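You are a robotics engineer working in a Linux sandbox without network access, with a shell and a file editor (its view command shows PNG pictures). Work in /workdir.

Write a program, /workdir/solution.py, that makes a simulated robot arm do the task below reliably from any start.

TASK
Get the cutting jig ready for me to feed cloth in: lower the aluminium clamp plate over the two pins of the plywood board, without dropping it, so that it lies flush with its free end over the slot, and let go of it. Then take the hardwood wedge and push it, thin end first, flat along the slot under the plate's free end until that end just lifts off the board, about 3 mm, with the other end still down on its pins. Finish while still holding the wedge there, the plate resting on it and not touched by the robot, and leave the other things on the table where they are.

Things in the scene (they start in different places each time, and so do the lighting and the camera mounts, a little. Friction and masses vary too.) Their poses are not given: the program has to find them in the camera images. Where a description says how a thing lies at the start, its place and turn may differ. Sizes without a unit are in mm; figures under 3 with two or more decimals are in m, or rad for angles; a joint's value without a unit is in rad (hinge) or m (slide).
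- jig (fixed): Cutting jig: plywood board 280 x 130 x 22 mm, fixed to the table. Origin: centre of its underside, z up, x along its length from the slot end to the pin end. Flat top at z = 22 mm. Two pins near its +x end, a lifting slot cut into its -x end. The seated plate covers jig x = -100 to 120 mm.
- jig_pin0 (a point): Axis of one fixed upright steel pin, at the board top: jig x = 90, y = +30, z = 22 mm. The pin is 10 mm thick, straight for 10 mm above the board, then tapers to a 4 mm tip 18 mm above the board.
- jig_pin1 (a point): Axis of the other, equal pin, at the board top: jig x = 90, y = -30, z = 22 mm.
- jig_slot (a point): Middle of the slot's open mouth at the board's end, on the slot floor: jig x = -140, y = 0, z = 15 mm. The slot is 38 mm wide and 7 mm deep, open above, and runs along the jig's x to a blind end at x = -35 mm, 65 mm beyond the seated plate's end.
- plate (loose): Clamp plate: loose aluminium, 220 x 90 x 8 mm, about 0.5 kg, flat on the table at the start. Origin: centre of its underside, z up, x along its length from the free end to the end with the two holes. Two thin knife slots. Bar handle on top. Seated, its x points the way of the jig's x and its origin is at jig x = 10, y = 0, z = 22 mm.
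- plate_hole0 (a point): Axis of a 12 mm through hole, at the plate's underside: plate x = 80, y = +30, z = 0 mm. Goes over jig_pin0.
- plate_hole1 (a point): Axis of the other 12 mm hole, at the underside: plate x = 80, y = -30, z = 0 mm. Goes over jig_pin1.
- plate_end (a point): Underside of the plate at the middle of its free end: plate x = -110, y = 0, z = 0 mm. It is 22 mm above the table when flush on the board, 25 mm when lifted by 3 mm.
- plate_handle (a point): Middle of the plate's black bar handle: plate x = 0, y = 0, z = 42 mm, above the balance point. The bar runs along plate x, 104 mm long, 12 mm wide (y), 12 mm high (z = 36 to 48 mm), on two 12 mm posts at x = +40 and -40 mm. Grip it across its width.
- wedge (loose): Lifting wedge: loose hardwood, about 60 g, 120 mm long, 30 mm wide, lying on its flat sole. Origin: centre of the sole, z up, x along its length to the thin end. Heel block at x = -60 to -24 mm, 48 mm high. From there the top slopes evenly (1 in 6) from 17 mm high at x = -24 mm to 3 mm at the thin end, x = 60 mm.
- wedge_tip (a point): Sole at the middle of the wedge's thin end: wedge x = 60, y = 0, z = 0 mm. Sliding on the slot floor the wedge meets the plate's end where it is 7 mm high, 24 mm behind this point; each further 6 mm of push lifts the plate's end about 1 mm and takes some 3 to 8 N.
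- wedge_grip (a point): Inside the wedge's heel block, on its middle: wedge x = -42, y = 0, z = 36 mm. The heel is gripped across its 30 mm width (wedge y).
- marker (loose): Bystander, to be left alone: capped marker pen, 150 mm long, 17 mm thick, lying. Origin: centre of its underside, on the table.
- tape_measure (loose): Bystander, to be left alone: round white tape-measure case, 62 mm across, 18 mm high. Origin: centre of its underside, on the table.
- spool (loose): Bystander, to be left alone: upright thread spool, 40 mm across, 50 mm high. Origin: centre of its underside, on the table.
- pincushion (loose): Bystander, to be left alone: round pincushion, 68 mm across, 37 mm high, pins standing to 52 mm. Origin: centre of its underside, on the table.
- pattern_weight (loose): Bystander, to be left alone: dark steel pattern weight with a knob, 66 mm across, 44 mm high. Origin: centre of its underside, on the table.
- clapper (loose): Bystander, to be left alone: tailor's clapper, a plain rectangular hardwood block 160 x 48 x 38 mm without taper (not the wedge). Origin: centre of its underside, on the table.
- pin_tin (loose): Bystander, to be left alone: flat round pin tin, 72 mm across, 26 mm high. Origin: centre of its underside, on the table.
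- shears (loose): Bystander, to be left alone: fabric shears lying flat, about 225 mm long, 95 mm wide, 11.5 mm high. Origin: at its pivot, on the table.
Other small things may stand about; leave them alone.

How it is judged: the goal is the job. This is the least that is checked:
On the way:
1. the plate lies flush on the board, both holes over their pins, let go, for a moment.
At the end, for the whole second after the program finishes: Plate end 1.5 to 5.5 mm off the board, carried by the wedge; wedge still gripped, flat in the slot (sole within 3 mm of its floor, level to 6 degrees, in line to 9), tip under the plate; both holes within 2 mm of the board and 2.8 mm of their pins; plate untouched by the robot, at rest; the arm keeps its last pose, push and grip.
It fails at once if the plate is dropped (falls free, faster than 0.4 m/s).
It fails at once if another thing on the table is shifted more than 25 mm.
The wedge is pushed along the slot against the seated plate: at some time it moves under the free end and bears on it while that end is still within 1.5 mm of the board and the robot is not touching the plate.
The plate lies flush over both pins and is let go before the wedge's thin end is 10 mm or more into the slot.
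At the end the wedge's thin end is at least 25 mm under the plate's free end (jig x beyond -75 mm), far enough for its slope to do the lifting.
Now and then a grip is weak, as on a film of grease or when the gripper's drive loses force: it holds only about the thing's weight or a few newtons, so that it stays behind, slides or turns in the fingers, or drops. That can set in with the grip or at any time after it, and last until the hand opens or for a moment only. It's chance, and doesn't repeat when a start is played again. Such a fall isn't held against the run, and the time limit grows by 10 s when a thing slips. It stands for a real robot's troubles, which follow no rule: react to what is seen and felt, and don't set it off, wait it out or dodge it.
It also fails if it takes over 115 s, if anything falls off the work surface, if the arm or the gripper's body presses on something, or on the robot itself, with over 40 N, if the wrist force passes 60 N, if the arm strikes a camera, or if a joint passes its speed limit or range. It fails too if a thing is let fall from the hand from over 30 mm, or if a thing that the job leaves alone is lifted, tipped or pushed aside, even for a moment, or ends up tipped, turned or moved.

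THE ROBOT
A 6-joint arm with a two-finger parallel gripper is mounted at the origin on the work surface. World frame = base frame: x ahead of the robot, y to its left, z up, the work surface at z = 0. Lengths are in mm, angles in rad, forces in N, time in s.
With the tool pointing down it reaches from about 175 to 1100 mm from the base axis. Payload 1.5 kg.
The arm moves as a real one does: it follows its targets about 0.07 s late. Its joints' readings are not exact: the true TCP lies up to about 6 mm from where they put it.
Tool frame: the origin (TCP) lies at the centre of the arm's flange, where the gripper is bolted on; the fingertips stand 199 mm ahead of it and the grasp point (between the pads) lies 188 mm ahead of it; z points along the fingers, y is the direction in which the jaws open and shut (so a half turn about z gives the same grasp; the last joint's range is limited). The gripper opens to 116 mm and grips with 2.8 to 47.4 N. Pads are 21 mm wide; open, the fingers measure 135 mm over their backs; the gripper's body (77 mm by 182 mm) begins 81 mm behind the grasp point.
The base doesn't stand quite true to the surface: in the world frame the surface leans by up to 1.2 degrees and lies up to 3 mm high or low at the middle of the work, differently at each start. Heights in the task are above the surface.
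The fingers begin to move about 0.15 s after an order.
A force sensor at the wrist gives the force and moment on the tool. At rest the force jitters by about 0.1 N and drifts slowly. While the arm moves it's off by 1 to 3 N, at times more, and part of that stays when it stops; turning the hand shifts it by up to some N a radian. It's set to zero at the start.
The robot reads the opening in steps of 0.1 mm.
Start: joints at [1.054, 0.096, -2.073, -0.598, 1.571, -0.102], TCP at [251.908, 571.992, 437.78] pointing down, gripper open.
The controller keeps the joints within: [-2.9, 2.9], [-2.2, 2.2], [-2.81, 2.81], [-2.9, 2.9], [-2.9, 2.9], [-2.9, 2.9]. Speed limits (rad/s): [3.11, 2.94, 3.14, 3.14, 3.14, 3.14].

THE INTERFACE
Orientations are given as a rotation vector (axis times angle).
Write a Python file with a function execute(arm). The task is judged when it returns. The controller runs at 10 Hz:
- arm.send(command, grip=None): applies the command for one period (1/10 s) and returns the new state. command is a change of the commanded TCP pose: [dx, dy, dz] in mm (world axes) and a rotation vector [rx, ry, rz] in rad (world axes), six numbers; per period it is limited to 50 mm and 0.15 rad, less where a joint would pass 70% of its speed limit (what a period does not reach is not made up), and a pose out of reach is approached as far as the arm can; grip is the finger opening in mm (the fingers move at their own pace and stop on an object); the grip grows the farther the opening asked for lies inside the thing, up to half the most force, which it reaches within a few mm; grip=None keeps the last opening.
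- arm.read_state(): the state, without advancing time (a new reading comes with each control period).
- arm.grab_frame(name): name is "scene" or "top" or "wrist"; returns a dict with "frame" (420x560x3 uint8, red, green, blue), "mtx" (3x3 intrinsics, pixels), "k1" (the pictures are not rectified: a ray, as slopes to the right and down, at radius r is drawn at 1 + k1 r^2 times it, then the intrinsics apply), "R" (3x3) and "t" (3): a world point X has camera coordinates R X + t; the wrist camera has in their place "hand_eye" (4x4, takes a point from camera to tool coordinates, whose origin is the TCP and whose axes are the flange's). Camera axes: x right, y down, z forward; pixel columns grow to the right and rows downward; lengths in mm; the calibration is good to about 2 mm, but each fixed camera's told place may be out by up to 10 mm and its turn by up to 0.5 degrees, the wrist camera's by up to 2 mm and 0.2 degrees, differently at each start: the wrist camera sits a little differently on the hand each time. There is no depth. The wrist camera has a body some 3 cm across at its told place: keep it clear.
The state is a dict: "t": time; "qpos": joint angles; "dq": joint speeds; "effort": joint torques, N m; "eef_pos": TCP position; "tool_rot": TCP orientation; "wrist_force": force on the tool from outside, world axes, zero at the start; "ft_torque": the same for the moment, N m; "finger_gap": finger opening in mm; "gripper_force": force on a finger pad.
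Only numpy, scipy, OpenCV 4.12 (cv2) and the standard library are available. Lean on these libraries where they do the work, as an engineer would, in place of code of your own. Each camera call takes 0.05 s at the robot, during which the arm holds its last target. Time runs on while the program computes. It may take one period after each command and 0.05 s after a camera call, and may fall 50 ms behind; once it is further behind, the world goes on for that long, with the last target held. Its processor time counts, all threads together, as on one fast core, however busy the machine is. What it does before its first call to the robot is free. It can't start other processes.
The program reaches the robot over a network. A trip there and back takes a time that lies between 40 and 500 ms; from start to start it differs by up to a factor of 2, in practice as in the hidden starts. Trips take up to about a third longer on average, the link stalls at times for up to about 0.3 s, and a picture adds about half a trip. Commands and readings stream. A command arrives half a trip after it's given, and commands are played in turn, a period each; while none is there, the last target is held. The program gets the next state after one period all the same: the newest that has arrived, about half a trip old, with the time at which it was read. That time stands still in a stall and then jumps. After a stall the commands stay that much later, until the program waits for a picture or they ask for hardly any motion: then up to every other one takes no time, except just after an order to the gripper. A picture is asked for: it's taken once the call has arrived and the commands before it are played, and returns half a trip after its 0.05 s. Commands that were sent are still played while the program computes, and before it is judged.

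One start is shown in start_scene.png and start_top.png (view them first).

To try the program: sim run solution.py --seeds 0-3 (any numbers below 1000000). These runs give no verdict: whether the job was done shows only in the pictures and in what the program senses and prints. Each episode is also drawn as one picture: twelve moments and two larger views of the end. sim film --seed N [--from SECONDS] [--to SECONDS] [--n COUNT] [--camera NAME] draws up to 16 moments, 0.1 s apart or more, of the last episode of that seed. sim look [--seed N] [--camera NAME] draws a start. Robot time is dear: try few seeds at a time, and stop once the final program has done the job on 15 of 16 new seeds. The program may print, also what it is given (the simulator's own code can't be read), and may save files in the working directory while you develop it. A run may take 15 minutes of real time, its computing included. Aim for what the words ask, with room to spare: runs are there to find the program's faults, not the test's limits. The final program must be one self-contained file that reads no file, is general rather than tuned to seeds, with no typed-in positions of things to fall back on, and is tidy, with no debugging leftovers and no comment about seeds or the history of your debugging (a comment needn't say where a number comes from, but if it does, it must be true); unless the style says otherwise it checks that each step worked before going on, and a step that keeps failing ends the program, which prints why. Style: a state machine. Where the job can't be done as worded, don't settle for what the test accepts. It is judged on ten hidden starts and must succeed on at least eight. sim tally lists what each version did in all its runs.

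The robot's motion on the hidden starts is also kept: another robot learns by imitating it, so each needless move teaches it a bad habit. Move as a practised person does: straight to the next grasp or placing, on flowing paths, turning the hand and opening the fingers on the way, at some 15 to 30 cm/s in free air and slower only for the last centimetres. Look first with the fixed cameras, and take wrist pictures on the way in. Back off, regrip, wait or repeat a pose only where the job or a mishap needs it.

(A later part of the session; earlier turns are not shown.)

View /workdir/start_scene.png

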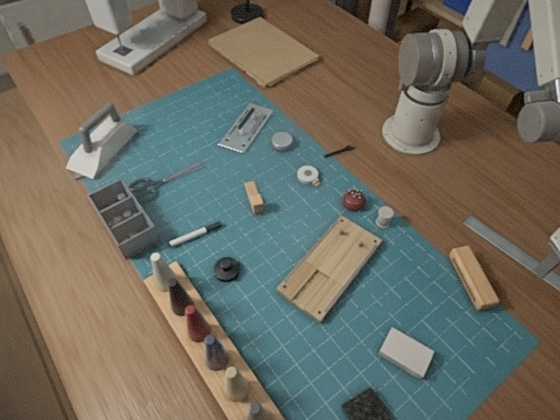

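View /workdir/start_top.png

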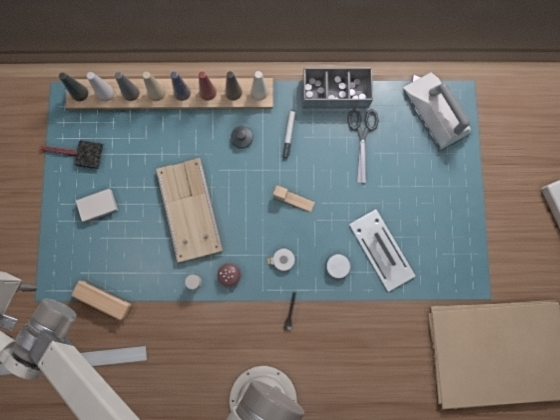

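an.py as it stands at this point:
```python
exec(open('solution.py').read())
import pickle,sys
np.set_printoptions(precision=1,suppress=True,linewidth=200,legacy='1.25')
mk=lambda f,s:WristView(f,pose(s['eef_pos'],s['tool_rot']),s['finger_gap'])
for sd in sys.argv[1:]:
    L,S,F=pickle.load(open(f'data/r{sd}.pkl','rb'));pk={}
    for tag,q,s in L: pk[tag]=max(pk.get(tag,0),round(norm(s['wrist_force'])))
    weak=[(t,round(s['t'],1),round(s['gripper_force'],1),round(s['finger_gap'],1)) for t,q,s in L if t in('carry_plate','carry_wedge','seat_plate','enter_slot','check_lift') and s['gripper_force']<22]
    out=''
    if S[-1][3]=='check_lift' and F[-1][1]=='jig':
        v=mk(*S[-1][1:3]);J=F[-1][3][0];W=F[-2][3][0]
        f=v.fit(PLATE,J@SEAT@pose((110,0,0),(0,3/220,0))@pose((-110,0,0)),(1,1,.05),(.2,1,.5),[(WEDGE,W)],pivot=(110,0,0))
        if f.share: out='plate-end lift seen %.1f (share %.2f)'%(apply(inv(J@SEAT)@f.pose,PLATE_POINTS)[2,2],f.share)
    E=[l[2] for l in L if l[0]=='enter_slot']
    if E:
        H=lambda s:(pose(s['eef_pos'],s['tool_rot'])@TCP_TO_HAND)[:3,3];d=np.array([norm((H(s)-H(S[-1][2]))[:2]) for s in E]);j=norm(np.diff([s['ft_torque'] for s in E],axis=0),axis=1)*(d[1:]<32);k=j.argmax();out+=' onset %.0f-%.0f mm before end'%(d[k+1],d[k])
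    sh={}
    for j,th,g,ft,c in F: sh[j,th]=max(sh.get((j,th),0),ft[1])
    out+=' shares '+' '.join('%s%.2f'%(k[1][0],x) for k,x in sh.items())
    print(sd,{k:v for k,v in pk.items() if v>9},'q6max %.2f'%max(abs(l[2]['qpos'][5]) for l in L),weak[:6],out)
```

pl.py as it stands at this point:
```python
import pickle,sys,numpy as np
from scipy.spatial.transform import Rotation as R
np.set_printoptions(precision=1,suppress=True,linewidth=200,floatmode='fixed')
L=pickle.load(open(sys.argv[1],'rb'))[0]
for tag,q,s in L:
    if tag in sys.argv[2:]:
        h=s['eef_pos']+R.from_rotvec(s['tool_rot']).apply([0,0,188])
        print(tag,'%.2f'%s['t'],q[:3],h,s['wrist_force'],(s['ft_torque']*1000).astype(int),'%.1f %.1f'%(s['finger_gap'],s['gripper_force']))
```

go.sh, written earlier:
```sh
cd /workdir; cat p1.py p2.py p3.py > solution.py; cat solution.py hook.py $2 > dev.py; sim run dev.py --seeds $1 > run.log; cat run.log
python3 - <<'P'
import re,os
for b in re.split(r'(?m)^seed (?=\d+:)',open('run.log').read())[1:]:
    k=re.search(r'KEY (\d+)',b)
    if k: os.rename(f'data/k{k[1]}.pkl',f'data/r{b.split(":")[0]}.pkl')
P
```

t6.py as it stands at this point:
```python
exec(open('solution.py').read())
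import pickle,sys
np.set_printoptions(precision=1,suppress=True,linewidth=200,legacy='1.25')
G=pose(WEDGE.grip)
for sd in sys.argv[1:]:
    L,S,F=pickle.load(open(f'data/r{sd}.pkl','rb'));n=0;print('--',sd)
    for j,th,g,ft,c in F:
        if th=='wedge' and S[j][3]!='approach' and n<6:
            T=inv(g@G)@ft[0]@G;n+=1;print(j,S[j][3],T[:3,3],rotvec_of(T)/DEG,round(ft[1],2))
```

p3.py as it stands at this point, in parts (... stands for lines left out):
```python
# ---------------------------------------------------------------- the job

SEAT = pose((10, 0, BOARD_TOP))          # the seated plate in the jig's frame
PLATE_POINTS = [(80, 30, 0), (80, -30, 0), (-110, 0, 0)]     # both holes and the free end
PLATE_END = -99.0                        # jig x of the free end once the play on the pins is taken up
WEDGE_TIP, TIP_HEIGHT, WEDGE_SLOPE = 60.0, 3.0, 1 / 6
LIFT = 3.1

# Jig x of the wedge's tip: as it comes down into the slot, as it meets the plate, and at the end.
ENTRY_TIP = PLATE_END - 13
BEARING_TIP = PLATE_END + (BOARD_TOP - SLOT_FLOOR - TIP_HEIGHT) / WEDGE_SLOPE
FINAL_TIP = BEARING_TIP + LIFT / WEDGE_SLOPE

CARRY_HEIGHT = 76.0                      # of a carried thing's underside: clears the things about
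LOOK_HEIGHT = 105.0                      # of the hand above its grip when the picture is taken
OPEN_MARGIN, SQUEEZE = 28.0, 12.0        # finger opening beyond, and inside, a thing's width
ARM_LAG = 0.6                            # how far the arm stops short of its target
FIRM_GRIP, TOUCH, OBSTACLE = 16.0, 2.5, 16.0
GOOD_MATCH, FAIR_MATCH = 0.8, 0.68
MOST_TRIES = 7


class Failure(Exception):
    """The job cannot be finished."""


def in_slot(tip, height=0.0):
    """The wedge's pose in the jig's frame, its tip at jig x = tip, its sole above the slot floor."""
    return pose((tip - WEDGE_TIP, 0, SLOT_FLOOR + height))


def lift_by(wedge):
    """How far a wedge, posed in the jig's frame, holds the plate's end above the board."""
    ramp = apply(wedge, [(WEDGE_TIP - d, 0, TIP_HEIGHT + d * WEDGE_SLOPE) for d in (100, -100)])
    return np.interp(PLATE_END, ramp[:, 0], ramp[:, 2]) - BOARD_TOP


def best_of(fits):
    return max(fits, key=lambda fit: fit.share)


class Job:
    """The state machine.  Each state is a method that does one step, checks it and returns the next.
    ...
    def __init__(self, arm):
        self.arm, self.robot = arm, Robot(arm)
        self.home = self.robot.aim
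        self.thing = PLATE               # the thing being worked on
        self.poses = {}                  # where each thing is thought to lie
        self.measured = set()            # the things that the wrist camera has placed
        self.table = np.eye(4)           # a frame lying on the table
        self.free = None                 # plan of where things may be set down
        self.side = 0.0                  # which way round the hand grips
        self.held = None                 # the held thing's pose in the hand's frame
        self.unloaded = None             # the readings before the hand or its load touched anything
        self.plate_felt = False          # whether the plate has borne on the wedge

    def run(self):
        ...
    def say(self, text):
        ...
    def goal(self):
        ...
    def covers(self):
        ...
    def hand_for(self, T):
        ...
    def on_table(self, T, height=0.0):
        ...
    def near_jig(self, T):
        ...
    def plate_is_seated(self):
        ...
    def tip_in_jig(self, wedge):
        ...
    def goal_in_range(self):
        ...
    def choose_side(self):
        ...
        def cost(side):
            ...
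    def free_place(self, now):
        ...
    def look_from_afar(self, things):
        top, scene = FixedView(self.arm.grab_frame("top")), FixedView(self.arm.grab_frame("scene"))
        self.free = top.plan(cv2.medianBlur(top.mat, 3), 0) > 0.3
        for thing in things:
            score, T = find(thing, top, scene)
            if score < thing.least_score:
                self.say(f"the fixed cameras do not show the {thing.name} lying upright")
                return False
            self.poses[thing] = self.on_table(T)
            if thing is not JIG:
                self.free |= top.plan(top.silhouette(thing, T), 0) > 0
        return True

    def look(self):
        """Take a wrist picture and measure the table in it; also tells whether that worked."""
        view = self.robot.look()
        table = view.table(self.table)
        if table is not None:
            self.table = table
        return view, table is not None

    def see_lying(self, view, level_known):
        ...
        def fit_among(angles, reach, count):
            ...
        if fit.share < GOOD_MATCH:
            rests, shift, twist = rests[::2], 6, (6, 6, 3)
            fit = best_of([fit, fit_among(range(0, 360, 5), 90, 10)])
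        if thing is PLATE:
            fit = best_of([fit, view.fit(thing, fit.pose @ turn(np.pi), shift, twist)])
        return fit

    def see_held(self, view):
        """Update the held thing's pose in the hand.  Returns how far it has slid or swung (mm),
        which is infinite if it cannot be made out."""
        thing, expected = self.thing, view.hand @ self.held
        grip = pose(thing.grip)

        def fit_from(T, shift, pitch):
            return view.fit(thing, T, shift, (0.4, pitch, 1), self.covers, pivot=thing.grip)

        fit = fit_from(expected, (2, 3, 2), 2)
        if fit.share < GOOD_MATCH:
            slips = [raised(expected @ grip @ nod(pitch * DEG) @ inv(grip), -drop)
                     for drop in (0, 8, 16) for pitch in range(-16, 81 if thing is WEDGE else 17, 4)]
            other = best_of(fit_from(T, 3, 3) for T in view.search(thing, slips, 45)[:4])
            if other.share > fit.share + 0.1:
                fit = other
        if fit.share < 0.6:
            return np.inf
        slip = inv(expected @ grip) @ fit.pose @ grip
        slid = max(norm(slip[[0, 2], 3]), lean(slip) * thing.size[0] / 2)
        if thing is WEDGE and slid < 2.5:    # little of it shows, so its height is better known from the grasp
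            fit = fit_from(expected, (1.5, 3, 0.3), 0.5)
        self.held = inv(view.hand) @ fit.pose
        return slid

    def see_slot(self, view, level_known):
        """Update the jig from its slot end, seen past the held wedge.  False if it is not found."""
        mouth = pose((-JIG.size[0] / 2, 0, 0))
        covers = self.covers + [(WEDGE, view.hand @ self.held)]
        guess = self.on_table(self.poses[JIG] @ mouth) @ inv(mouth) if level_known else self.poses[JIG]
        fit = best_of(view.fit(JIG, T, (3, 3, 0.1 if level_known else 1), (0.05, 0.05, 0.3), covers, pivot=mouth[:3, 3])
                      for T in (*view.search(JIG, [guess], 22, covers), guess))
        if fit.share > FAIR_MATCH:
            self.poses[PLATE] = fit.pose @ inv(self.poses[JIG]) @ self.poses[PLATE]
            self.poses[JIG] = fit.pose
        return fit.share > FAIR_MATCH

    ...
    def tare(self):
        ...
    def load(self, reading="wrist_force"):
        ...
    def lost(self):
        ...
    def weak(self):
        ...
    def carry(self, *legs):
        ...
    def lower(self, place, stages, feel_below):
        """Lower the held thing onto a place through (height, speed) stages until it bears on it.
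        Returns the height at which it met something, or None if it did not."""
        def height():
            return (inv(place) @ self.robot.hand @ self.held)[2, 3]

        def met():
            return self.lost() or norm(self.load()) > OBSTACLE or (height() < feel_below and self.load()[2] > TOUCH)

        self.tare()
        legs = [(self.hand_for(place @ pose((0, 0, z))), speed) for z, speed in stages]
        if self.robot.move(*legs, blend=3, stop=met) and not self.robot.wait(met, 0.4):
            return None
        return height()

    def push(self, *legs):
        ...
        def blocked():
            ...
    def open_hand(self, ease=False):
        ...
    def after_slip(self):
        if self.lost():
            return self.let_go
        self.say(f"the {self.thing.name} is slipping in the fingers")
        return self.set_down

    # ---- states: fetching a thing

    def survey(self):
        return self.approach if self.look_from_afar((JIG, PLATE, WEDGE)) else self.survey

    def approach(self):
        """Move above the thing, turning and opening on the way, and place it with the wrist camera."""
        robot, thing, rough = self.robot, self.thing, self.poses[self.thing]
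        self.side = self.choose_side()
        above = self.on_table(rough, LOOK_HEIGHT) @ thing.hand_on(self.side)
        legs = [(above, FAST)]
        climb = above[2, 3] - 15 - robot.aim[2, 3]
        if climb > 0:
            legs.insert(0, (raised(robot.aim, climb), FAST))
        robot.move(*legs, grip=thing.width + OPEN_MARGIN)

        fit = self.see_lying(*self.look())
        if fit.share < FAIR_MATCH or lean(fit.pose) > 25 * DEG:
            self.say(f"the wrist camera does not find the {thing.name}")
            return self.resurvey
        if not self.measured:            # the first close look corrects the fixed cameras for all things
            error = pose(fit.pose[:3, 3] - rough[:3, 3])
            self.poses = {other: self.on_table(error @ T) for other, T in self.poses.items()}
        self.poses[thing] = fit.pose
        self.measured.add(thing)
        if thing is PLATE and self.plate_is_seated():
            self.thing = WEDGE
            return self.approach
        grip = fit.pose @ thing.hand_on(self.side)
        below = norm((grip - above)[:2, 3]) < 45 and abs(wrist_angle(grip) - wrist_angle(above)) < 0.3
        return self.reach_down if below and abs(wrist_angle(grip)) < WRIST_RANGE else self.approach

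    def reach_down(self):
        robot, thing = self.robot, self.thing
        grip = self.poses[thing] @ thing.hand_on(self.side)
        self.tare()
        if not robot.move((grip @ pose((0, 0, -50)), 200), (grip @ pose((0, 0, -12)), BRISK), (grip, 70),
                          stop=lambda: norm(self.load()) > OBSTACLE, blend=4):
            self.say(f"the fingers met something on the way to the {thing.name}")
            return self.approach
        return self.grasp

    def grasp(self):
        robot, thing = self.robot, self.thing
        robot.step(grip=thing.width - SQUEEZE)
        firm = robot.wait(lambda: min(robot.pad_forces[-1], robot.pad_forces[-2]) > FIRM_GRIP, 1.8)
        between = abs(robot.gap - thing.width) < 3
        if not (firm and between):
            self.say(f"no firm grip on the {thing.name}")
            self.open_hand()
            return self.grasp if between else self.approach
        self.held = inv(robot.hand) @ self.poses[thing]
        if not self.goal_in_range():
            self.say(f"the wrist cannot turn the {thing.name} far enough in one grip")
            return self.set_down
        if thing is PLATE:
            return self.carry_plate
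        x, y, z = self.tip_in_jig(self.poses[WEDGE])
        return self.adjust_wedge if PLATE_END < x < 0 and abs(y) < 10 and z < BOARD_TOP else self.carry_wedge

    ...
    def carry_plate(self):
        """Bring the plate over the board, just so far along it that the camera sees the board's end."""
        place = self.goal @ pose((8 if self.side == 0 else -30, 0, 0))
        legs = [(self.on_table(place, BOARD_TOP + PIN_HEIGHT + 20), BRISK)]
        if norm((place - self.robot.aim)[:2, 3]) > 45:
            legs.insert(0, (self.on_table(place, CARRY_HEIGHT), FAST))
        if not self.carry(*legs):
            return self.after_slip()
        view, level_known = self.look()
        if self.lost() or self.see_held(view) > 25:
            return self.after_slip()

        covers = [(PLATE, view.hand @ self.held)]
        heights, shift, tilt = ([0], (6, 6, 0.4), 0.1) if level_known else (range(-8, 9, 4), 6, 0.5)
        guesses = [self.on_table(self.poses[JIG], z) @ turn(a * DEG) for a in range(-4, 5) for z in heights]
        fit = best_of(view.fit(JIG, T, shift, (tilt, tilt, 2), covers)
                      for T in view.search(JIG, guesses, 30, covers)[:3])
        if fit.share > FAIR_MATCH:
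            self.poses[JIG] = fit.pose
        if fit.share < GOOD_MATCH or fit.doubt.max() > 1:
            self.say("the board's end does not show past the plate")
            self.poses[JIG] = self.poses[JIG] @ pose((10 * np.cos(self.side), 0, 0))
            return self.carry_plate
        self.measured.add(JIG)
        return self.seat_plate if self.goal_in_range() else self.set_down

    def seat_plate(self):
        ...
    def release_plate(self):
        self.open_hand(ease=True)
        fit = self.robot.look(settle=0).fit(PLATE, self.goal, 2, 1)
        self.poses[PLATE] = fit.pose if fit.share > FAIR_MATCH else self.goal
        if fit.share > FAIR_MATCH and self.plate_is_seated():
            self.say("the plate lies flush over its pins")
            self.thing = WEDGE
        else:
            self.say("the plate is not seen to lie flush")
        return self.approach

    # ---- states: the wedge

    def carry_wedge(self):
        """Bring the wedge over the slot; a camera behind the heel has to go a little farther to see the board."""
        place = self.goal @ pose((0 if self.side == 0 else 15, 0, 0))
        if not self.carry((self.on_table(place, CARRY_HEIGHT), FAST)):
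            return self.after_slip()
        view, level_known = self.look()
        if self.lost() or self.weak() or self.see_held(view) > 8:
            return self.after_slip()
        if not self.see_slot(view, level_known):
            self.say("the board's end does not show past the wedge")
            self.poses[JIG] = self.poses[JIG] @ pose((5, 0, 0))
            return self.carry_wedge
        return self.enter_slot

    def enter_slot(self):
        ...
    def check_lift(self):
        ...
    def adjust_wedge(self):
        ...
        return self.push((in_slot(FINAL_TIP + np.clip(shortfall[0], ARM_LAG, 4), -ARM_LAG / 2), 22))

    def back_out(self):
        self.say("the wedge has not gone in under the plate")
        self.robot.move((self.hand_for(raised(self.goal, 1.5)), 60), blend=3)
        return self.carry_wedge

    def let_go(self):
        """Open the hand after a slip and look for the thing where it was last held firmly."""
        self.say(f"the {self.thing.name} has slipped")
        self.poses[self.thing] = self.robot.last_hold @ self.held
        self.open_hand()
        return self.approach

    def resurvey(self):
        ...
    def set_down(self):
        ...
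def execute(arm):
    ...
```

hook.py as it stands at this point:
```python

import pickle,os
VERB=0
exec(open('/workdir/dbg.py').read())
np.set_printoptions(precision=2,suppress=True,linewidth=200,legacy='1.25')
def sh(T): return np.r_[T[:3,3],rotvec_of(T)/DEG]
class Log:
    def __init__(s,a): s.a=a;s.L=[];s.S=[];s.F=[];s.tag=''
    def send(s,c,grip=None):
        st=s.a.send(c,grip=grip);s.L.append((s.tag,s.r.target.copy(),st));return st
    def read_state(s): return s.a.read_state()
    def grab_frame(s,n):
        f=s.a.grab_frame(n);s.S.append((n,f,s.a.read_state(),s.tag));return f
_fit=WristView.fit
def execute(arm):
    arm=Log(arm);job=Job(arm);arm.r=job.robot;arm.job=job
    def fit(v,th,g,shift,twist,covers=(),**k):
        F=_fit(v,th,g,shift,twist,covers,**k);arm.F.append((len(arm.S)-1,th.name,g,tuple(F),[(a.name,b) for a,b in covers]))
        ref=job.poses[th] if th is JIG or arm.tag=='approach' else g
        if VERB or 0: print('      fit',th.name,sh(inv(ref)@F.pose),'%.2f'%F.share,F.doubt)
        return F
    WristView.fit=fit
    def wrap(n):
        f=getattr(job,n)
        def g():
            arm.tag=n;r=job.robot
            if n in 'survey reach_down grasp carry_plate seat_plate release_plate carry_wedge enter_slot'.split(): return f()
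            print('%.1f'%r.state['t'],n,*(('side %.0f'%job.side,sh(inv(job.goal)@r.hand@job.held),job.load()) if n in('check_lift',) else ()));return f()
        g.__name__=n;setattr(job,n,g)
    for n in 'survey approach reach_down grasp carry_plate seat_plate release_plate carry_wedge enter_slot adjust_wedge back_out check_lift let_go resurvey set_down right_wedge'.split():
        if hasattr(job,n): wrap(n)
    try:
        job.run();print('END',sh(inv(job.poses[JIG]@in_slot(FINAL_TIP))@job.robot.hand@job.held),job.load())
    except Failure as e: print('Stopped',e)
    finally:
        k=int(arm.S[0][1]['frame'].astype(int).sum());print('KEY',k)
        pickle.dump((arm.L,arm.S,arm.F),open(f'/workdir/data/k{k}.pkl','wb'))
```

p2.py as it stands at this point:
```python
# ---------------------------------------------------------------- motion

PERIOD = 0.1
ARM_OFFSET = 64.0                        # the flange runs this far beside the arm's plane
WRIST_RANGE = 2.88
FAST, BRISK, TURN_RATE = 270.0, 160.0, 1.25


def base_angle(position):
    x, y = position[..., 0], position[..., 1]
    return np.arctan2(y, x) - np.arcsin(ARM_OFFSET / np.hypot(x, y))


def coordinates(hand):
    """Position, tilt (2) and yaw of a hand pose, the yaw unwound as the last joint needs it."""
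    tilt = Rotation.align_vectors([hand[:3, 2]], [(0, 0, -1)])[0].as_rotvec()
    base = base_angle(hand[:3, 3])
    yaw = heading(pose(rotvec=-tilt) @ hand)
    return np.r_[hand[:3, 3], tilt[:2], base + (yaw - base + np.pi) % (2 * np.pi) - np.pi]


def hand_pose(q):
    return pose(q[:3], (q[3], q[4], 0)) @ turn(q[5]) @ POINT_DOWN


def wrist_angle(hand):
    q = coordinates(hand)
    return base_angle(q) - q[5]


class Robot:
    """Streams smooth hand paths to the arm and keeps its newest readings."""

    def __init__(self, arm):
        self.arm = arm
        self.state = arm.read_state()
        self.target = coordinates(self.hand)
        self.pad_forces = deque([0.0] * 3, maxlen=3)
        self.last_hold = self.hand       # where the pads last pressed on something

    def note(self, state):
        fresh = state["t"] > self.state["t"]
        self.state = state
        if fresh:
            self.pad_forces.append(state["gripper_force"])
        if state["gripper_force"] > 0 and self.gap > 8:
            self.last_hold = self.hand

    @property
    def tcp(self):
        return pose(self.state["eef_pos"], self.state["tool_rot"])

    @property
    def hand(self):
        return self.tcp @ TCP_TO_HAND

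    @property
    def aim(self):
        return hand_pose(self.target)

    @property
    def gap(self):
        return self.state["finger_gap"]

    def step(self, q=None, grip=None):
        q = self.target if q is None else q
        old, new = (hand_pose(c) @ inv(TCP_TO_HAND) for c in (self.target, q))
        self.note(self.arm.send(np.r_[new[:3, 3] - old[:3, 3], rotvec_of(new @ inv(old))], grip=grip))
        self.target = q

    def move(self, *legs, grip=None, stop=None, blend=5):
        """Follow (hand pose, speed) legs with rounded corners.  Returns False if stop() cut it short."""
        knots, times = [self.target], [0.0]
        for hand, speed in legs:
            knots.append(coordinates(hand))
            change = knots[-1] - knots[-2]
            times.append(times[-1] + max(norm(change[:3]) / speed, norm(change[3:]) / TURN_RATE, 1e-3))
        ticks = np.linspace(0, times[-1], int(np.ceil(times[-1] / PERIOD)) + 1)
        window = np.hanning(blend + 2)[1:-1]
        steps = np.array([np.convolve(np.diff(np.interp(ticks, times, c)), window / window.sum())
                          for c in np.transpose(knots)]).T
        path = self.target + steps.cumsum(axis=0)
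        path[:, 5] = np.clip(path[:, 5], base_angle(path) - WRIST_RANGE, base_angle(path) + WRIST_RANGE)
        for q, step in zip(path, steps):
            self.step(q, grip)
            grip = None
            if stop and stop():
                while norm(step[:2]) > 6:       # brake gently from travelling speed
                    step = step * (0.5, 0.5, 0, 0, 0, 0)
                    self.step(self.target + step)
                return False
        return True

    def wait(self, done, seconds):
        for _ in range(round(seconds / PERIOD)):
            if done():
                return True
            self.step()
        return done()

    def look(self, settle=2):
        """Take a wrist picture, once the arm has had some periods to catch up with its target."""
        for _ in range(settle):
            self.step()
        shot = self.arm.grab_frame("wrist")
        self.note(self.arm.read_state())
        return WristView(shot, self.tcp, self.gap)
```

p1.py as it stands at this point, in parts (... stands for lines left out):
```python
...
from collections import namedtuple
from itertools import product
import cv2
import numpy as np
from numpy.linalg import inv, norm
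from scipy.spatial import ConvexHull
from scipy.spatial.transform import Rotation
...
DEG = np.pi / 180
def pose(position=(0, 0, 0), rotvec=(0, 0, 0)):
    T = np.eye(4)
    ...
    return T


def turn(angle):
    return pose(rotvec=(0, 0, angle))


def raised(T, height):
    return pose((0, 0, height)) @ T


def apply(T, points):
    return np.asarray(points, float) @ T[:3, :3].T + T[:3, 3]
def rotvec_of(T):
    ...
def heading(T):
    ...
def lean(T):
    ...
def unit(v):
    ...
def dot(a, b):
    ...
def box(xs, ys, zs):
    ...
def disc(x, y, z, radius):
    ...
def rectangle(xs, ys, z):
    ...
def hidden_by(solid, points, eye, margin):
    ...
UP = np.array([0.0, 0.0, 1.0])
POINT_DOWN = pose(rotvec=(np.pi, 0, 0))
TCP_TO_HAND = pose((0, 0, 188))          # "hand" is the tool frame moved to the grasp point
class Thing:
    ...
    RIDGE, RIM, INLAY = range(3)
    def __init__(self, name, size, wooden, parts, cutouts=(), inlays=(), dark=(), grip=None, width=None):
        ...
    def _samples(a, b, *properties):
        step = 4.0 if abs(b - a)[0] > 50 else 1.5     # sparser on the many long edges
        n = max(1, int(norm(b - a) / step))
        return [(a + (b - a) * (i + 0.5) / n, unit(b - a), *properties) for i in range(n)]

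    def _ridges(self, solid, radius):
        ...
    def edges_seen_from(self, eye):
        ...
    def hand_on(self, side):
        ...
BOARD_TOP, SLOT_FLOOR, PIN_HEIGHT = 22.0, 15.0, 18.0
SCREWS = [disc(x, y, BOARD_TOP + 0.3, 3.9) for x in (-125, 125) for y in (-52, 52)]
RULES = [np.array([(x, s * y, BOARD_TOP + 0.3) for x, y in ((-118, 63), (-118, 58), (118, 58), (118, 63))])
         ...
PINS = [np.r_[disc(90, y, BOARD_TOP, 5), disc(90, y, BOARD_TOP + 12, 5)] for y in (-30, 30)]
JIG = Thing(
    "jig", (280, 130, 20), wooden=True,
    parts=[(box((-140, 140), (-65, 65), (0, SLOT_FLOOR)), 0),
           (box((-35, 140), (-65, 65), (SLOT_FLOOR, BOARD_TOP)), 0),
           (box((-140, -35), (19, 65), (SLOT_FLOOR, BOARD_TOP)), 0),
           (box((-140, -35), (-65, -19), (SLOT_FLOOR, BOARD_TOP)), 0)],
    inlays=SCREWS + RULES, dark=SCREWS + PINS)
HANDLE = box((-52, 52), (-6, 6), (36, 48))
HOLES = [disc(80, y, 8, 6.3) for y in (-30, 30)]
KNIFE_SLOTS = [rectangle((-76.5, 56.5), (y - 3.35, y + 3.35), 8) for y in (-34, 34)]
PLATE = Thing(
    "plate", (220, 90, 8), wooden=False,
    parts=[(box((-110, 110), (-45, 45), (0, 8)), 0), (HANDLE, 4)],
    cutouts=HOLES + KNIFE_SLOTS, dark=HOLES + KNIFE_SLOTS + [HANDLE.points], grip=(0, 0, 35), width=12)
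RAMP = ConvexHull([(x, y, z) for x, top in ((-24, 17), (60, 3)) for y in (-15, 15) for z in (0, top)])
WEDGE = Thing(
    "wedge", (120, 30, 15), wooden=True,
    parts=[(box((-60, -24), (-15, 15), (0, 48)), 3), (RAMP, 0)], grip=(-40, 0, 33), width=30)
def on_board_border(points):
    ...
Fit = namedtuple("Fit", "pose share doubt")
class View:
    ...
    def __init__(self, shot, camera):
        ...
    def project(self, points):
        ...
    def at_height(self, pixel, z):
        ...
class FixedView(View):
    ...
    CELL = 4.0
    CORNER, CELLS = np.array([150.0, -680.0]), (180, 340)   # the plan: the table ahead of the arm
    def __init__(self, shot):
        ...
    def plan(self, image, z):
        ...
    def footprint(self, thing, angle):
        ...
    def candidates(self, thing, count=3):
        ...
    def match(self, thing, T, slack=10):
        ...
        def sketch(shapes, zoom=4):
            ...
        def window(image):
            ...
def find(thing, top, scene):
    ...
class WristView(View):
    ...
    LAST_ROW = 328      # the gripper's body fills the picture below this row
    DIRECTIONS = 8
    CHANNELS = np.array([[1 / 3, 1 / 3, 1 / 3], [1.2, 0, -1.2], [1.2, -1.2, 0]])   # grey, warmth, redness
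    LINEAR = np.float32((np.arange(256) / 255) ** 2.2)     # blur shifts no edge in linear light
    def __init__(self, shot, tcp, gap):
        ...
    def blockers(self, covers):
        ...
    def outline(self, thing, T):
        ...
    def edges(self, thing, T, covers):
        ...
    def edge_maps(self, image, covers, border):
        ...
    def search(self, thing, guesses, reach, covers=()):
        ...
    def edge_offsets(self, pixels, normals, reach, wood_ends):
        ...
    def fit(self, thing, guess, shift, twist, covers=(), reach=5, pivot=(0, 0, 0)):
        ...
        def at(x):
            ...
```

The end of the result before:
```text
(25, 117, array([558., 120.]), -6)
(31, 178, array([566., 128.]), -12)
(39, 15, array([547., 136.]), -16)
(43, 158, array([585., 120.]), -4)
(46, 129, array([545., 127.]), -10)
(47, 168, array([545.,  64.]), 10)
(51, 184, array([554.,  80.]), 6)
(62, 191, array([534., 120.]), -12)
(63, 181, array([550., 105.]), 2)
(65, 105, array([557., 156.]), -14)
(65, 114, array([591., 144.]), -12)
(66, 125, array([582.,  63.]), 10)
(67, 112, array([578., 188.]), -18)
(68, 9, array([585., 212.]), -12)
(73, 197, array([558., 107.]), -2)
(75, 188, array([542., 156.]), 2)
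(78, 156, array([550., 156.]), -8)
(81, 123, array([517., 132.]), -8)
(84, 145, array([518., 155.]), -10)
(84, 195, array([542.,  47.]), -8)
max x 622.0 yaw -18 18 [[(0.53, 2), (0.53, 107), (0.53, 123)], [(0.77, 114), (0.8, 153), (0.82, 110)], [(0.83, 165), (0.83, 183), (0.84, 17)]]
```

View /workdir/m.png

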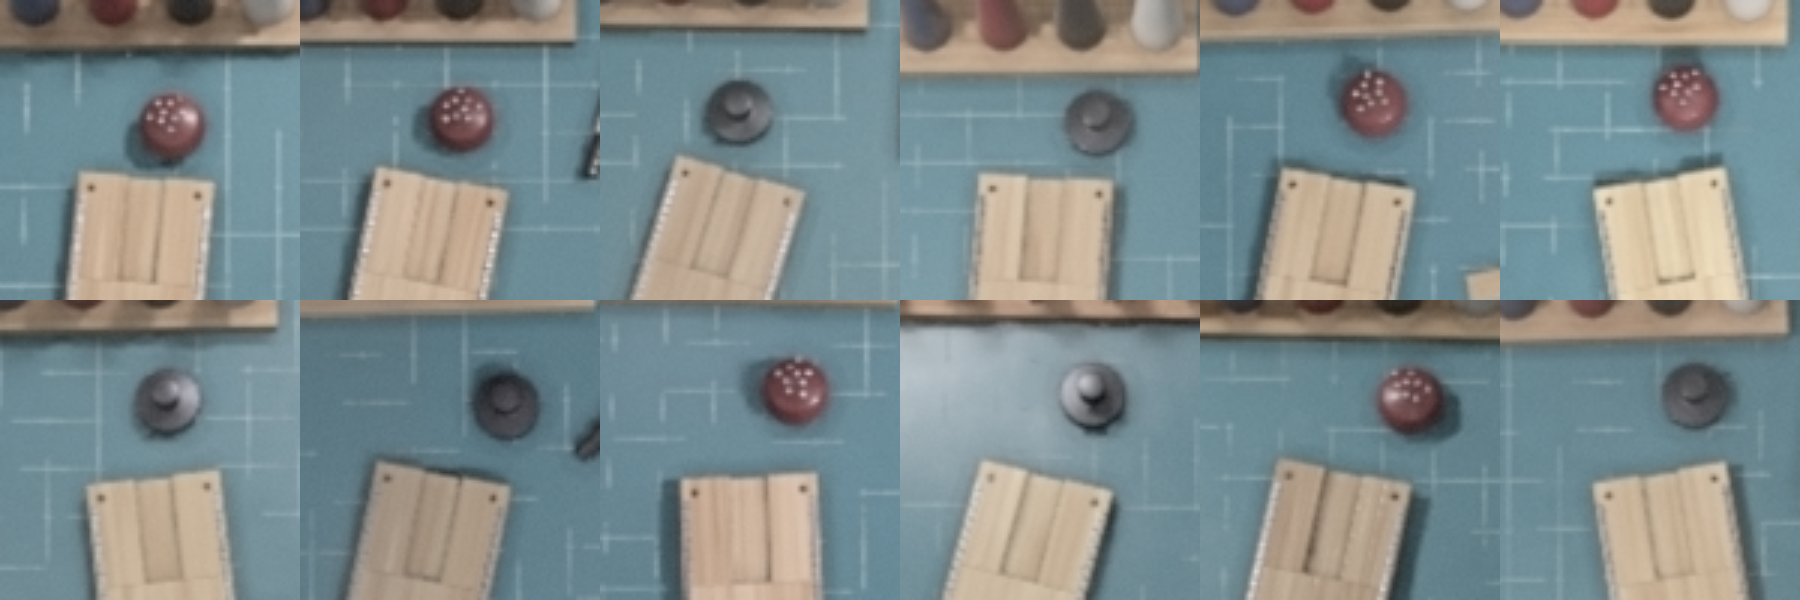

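```bash
cd /workdir; cat > t8.py <<'E'
exec(open('solution.py').read())
import pickle
mk=lambda f,s:WristView(f,pose(s['eef_pos'],s['tool_rot']),s['finger_gap']);rows=[]
for sd,i in ((15,6),(10,6),(9,-1)):
    L,S,F=pickle.load(open(f'data/r{sd}.pkl','rb'));i%=len(S);top=FixedView(S[0][1]);sc=FixedView(S[1][1]);J0=find(JIG,top,sc)[1];J=[f[3][0] for f in F if f[0]==i and f[1]=='jig'][0];Js=sc.match(JIG,J0)[1]
    r=[]
    for v,T,im in ((top,J0,top.rgb),(top,J0,np.uint8(255*np.dstack([cv2.medianBlur(top.mat,3)]*3))),(mk(*S[i][1:3]),J,None)):
        A=np.array([[.4,0,-300],[0,.4,-80],[0,0,15],[0,0,1]]);w=cv2.warpPerspective(v.rgb if im is None else im,v.P@T@A,(450,400),flags=cv2.INTER_CUBIC|cv2.WARP_INVERSE_MAP)
        for x in range(0,450,50): cv2.line(w,(x,0),(x,400),(255,255,0) if x!=400 else (255,0,0),1)
        r.append(w)
    c=sc.project(apply(Js,(-200,0,15))).astype(int);r.append(cv2.resize(sc.rgb[c[1]-28:c[1]+28,c[0]-28:c[0]+28],(400,400),interpolation=cv2.INTER_CUBIC));rows.append(np.hstack(r))
cv2.imwrite('m.png',np.vstack(rows)[...,::-1])
E
python3 t8.py
```

View /workdir/m.png

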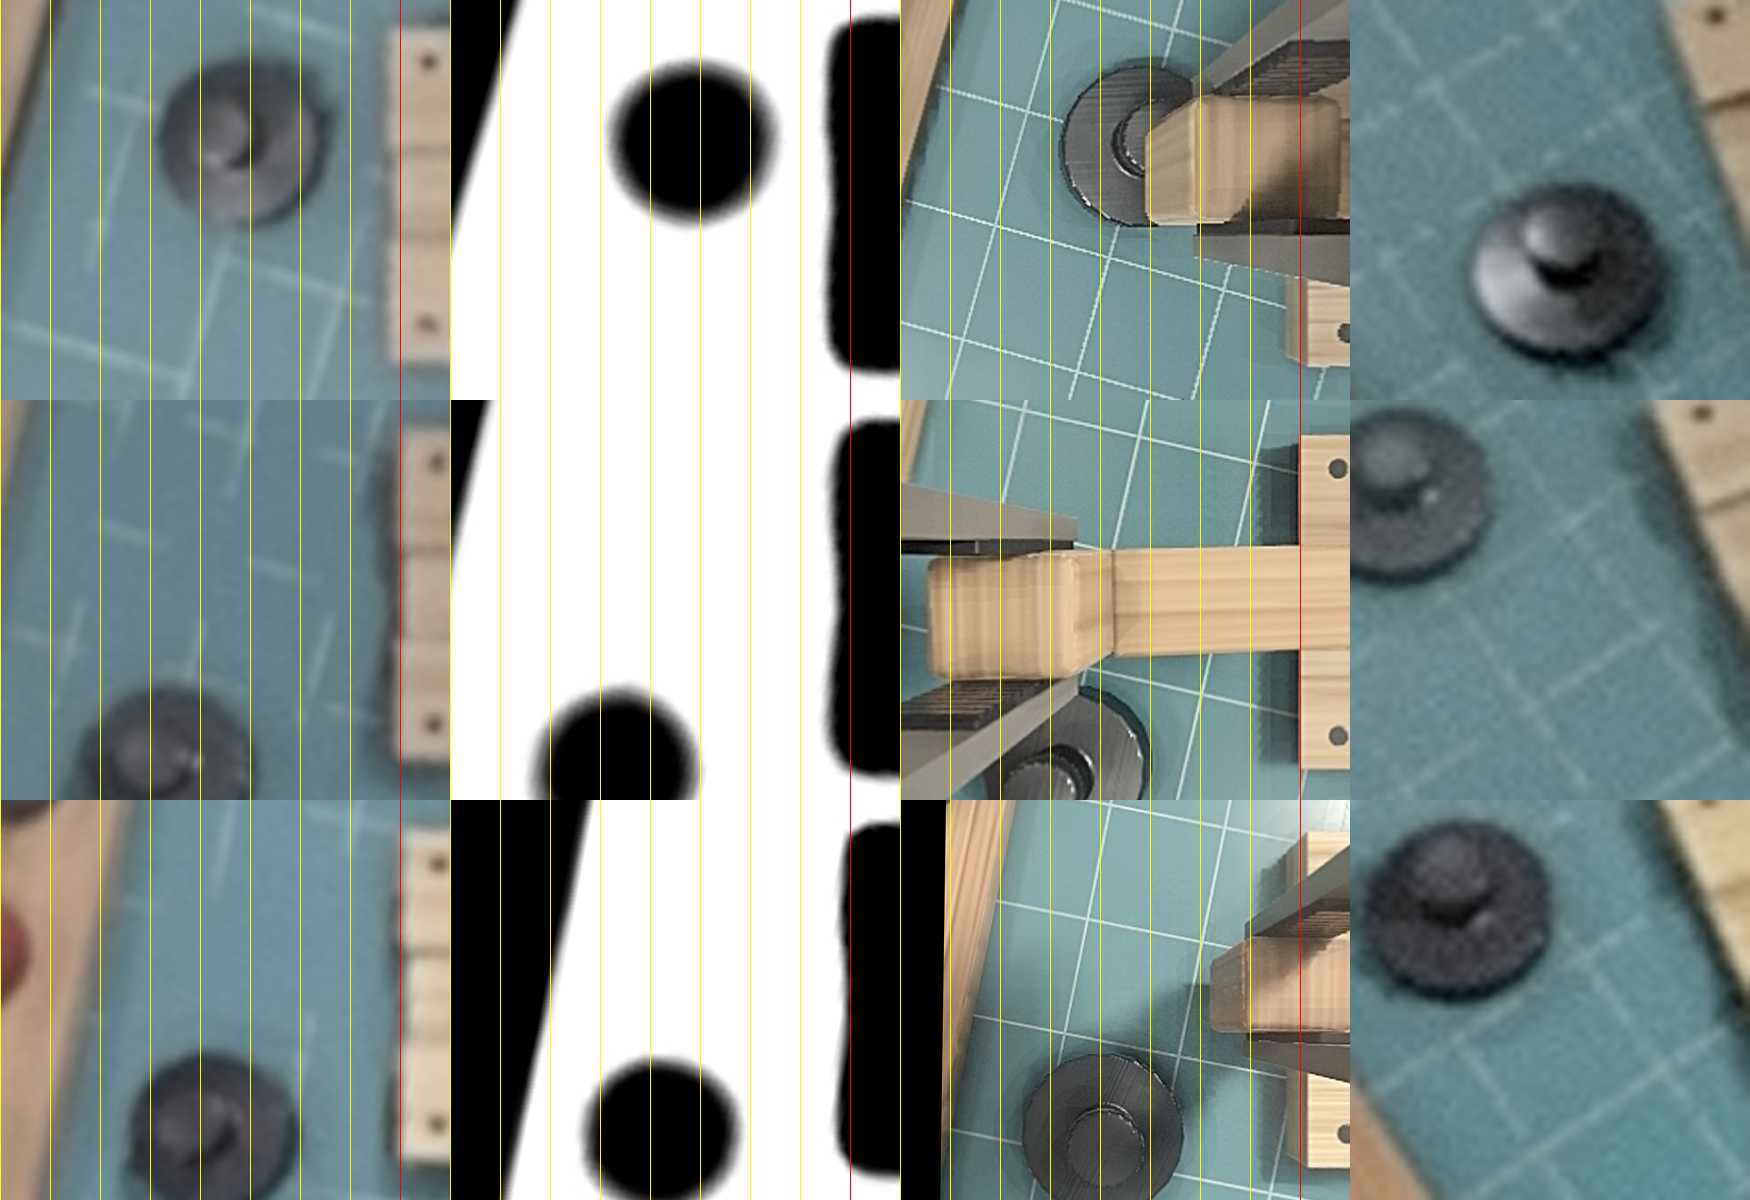

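```bash
cd /workdir; python3 - <<'E'
s=open('p3.py').read()
def cut(a,b,new):
    global s
    i=s.index(a);j=s.index(b,i);s=s[:i]+new+s[j:]
def rep(a,b):
    global s
    assert a in s,a
    s=s.replace(a,b)
rep("LIFT = 3.1\n","LIFT, MOST_LIFT = 3.1, 4.2               # the wedge goes in deeper only to make room for its heel\n")
rep("# Jig x of the wedge's tip: as it comes down into the slot, as it meets the plate, and at the end.","# Jig x of the wedge's tip as it comes down into the slot, and as its slope meets the plate.")
rep("FINAL_TIP = BEARING_TIP + LIFT / WEDGE_SLOPE\n","")
cut("def in_slot","def lift_by",'''def in_slot(tip, height=0.0, tilt=0.0):
    """The wedge's pose in the jig's frame: its tip at jig x = tip, above the slot floor, its heel tilted up."""
    return pose((tip, 0, SLOT_FLOOR + height)) @ nod(tilt) @ pose((-WEDGE_TIP, 0, 0))


def plan_stroke(clutter):
    """Tip positions along the slot, and at each the tilt that keeps heel and fingers above the clutter.

    The tilt is zero throughout unless something stands right behind the slot, and always zero at the end.
    """
    x, y, top = clutter[clutter[:, 0] < -JIG.size[0] / 2 - 16].T
    length, half_width, margin = WEDGE.size[0], WEDGE.width / 2, 3.0
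    usual, deepest = BEARING_TIP + np.divide((LIFT, MOST_LIFT), WEDGE_SLOPE)
    if ((x > deepest - length + margin) & (abs(y) < half_width)).any():
        raise Failure("something stands where the wedge's heel has to go")

    tips = np.linspace(ENTRY_TIP, deepest, 28)
    tilts = []
    for tip in tips[:-1]:
        under_sole = (x > tip - length - margin) & (abs(y) < half_width + margin)
        under_finger = (x > tip - length + 9 - margin) & (abs(y) < half_width + 10 + margin)
        rise = np.select([under_sole, under_finger], [top - SLOT_FLOOR, top - SLOT_FLOOR - 20])
        tilts.append(np.arctan2(rise, tip - x).max(initial=max(0, tilts[-1] - 6 * DEG) if tilts else 0))
    tilts = np.r_[tilts, 0]
    last = max(usual, tips[np.argmax(tilts == 0)])
    return np.r_[tips[tips < last], last], np.r_[tilts[tips < last], 0]


''')
rep("        self.side = 0.0 ","        self.clutter = None              # points on top of whatever stands about, in the jig's frame\n        self.tips = self.tilts = None    # the wedge's stroke along the slot\n        self.side = 0.0 ")
cut("        self.free = top.plan","        for thing in things","        self.free = top.plan(cv2.medianBlur(top.mat, 3), SLOT_FLOOR) > 0.5\n")
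cut("    def survey","    def approach",'''    def survey(self):
        if not self.look_from_afar((JIG, PLATE, WEDGE)):
            return self.survey
        # Heights are not measured: whatever is not mat is taken to be as tall as the tallest bystander.
        inset = CELL * cv2.distanceTransform(np.uint8(~self.free), cv2.DIST_L2, 3)[~self.free]
        self.clutter = apply(inv(self.poses[JIG]), PLAN_CELLS[~self.free])
        self.clutter[:, 2] = np.interp(inset, (4, 10, 16), (30, 39, 54))
        return self.approach

''')
rep("            self.thing = WEDGE\n            return self.approach\n","            return self.turn_to_wedge\n")
cut('''            self.say("the plate lies flush''',"    def carry_wedge",'''            return self.turn_to_wedge
        self.say("the plate is not seen to lie flush")
        return self.approach

    # ---- states: the wedge

    def turn_to_wedge(self):
        self.say("the plate lies flush over its pins")
        self.thing = WEDGE
        self.tips, self.tilts = plan_stroke(self.clutter)
        if self.tilts.any():
            self.say("something stands behind the slot: the wedge has to start heel up and level out past it")
        return self.approach

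''')
rep("release_plate\n               > approach","release_plate > turn_to_wedge\n               > approach")
cut("    def see_held","    def see_slot",'''    def see_gripped_wedge(self):
        """Place the wedge in the fingers while it still rests, and its height is known.

        Little of the held wedge shows, too little to tell a shift along it from one in height.
        """
        view, level_known = self.look(settle=0)
        wedge = self.poses[WEDGE]
        if level_known and abs((wedge - self.on_table(wedge))[2, 3]) < 3:
            wedge = self.on_table(wedge)
        square = rotvec_of(inv(wedge) @ view.hand @ inv(WEDGE.hand_on(self.side)))[2]
        wedge = wedge @ about(WEDGE.grip, turn(square))
        fit = best_of(view.fit(WEDGE, T, (3, 3, 0.1), (0.1, 0.1, 0.2), self.covers, pivot=WEDGE.grip)
                      for T in (wedge, *view.search(WEDGE, [wedge], 10)))
        self.poses[WEDGE] = fit.pose if fit.share > POOR_MATCH else wedge

    def see_held(self, view, give):
        """Update the held thing's pose in the hand; give says along which of its axes it is likely to slide.
        Returns how far it has slid or swung (mm), which is infinite if it cannot be made out."""
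        thing, expected = self.thing, view.hand @ self.held

        def fit_from(T, shift):
            return view.fit(thing, T, shift, (0.2, 2, 0.2), self.covers, pivot=thing.grip)

        fit = fit_from(expected, give)
        if fit.share < GOOD_MATCH:
            slips = [raised(expected @ about(thing.grip, nod(pitch * DEG)), -drop)
                     for drop in (0, 6, 12, 18) for pitch in range(-16, 81 if thing is WEDGE else 17, 4)]
            other = best_of(fit_from(T, 2) for T in view.search(thing, slips, 45)[:4])
            if other.share > fit.share + 0.15:
                fit = other
        if fit.share < POOR_MATCH:
            return np.inf
        slip = inv(expected @ pose(thing.grip)) @ fit.pose @ pose(thing.grip)
        slid = max(norm(slip[:3, 3]), lean(slip) * thing.size[0] / 2)
        if thing is PLATE or slid > 1.5:
            self.held = inv(view.hand) @ fit.pose
        return slid

''')
rep("GOOD_MATCH, FAIR_MATCH = 0.8, 0.68","GOOD_MATCH, FAIR_MATCH, POOR_MATCH = 0.8, 0.66, 0.55")
rep("    def look(self):","    def look(self, settle=2):");rep("view = self.robot.look()","view = self.robot.look(settle)")
rep("self.see_held(view) > 25","self.see_held(view, give=(2, 3, 2)) > 25")
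rep("self.see_held(view) > 8","self.see_held(view, give=(0.2, 0.4, 1.5)) > 5")
rep("        firm = robot.wait(","        if thing is WEDGE:\n            robot.wait(lambda: False, CLOSING_TIME)\n            self.see_gripped_wedge()\n        firm = robot.wait(")
rep("ARM_LAG = 0.6 ","CLOSING_TIME = 0.4\nARM_LAG = 0.6 ")
rep("robot.wait(lambda: False, CLOSING_TIME)\n            self.see_gripped_wedge()","self.see_gripped_wedge()");rep("CLOSING_TIME = 0.4\n","CLOSING_PERIODS = 4                      # from the order until the fingers are on the thing\n");rep("view, level_known = self.look(settle=0)","view, level_known = self.look(settle=CLOSING_PERIODS)")
cut("        self.tare()\n        return self.push((in_slot(ENTRY_TIP, 24)","    def let_go",'''        descent = [(in_slot(ENTRY_TIP, z, self.tilts[0]), speed) for z, speed in ((24, BRISK), (11, 70))]
        heights = np.interp(self.tips, (ENTRY_TIP, PLATE_END, BEARING_TIP, self.tips[-1]), (2.2, 1.3, 0.2, -0.3))
        stroke = [(in_slot(tip, z, tilt), 40 if PLATE_END < tip < BEARING_TIP else 25)
                  for tip, z, tilt in zip(self.tips, heights, self.tilts)]
        self.tare()
        return self.push(*descent, *stroke)

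    def check_lift(self):
        """Work out the lift from where the wedge is seen to lie in the jig."""
        view, level_known = self.look()
        self.see_slot(view, level_known)
        wedge = inv(self.poses[JIG]) @ view.hand @ self.held
        if self.load()[2] > TOUCH or sole_gap(wedge) < 0:       # it is pressed on the slot's floor
            self.held = self.held @ pose((0, 0, -sole_gap(wedge)))
        if self.lost() or self.see_held(view, give=(2, 0.4, 0.2)) > 5 or self.robot.pad_forces[-1] < FIRM_GRIP:
            return self.let_go
        wedge = inv(self.poses[JIG]) @ view.hand @ self.held
        lift = lift_by(wedge)
        if not 2.2 < lift < 4.8 or lean(wedge) > 3.5 * DEG or sole_gap(wedge) > 1.8:
            self.say(f"the wedge, which lifts the plate {lift:.1f} mm, needs adjusting")
            return self.adjust_wedge
        if not self.plate_felt:
            return self.back_out
        self.say(f"done: the wedge holds the plate's end about {lift:.1f} mm off the board")
        return None

    # ---- states: putting things right

    def adjust_wedge(self):
        shortfall = self.tip_in_jig(self.robot.aim @ self.held) - self.tip_in_jig(self.robot.hand @ self.held)
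        return self.push((in_slot(self.tips[-1] + np.clip(shortfall[0], 0, 4), -0.3), 22))

    def back_out(self):
        """Draw the wedge back the way it came."""
        self.say("the wedge has not gone in under the plate")
        tip, _, z = self.tip_in_jig(self.robot.hand @ self.held)
        way = [in_slot(x, max(1.5, z - SLOT_FLOOR), tilt)
               for x, tilt in zip(self.tips, self.tilts) if x <= max(tip, ENTRY_TIP)]
        self.robot.move(*[(self.hand_for(self.poses[JIG] @ T), 50) for T in reversed(way)], blend=3)
        return self.carry_wedge

''')
rep("def best_of",'''def sole_gap(wedge):
    """How far the part of a wedge's sole that is in the slot lies above the floor."""
    return apply(wedge, [(WEDGE_TIP, 0, 0), (WEDGE_TIP - 80, 0, 0)])[:, 2].min() - SLOT_FLOOR


def best_of''')
open('p3.py','w').write(s)
s=open('p1.py').read()
rep("def raised(","def about(point, rotation):\n    return pose(point) @ rotation @ inv(pose(point))\n\n\ndef raised(")
rep("step = 4.0 if abs(b - a)[0] > 50 else 1.5     # sparser on the many long edges","step = 1.5 if np.argmax(abs(b - a)) == 1 else 4.0     # denser on the few edges that run across")
open('p1.py','w').write(s)
s=open('p2.py').read();rep("def look(self, settle=2)","def look(self, settle)");open('p2.py','w').write(s)
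s=open('hook.py').read();rep("in_slot(FINAL_TIP)","in_slot(job.tips[-1])");open('hook.py','w').write(s)
E
cat > g2.sh <<'E'
cd /workdir; F='KEY|printed|drawn|approach$|lies flush|^1 run'
for s in "$@"; do bash go.sh $s $INJ | grep -v -E "$F" | cut -c1-170 | sed 's/(forces smoothed.*limit)//'; grep -q Traceback run.log && exit; done; python3 an.py "$@"
E
bash g2.sh 13 16 181 15; python3 t6.py 13 16 181 15;  python3 pl.py data/r181.pkl enter_slot | awk 'NR%2'
```

```text
seed 13: stopped at 25.69 s: the program stopped with an error, or used up its computing time (25.69 s, 0.68 s of it while the program computed)
  peaks : {'wrist_N': 9.51, 'joint_speed': 0.25}
    Traceback (most recent call last):
      File "/workdir/dev.py", line 1160, in execute
        job.run();print('END',sh(inv(job.poses[JIG]@in_slot(job.tips[-1]))@job.robot.hand@job.held),job.load())
        ~~~~~~~^^
      File "/workdir/dev.py", line 676, in run
        state = state()
      File "/workdir/dev.py", line 1155, in g
        print('%.1f'%r.state['t'],n,*(('side %.0f'%job.side,sh(inv(job.goal)@r.hand@job.held),job.load()) if n in('check_lift',) else ()));return f()
                                                                                                                                                  ~^^
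      File "/workdir/dev.py", line 1109, in set_down
        seen = np.isfinite(self.see_held(view))
                           ~~~~~~~~~~~~~^^^^^^
    TypeError: Job.see_held() missing 1 required positional argument: 'give'
     21.9 s: no firm grip on the wedge
     23.7 s: the wrist cannot turn the wedge far enough in one grip
    23.7 set_down
-- 13
6 grasp [-0.5  0.   0.1] [-0.  -0.1  0. ] 0.98
6 grasp [-0.   0.   0.1] [-0.  -0.1  0. ] 0.98
7 grasp [-0.1 -0.1  0. ] [-0.  -0.1 -0.1] 0.99
7 grasp [-0.1 -0.1  0. ] [-0.  -0.1 -0.1] 0.99
-- 16
6 carry_wedge [-1.3 -0.8  1.8] [0.3 0.6 1. ] 0.93
6 carry_wedge [-0.9 -1.1  0.1] [0.1 0.5 1.2] 0.88
7 check_lift [-0.9  0.5  2.7] [ 0.2 -0.3 -0.8] 0.85
8 check_lift [-0.3  0.2  0.7] [ 0.  -0.4 -0.1] 0.87
8 check_lift [0. 0. 0.] [ 0.1 -0.1 -0.2] 0.89
9 check_lift [-0.3  0.1  0.6] [-0.  -0.6 -0. ] 0.87
Traceback (most recent call last):
  File "/workdir/t6.py", line 6, in <module>
    L,S,F=pickle.load(open(f'data/r{sd}.pkl','rb'));n=0;print('--',sd)
                      ~~~~^^^^^^^^^^^^^^^^^^^^^^^^
FileNotFoundError: [Errno 2] No such file or directory: 'data/r181.pkl'
Traceback (most recent call last):
  File "/workdir/pl.py", line 4, in <module>
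    L=pickle.load(open(sys.argv[1],'rb'))[0]
                  ~~~~^^^^^^^^^^^^^^^^^^
FileNotFoundError: [Errno 2] No such file or directory: 'data/r181.pkl'
```

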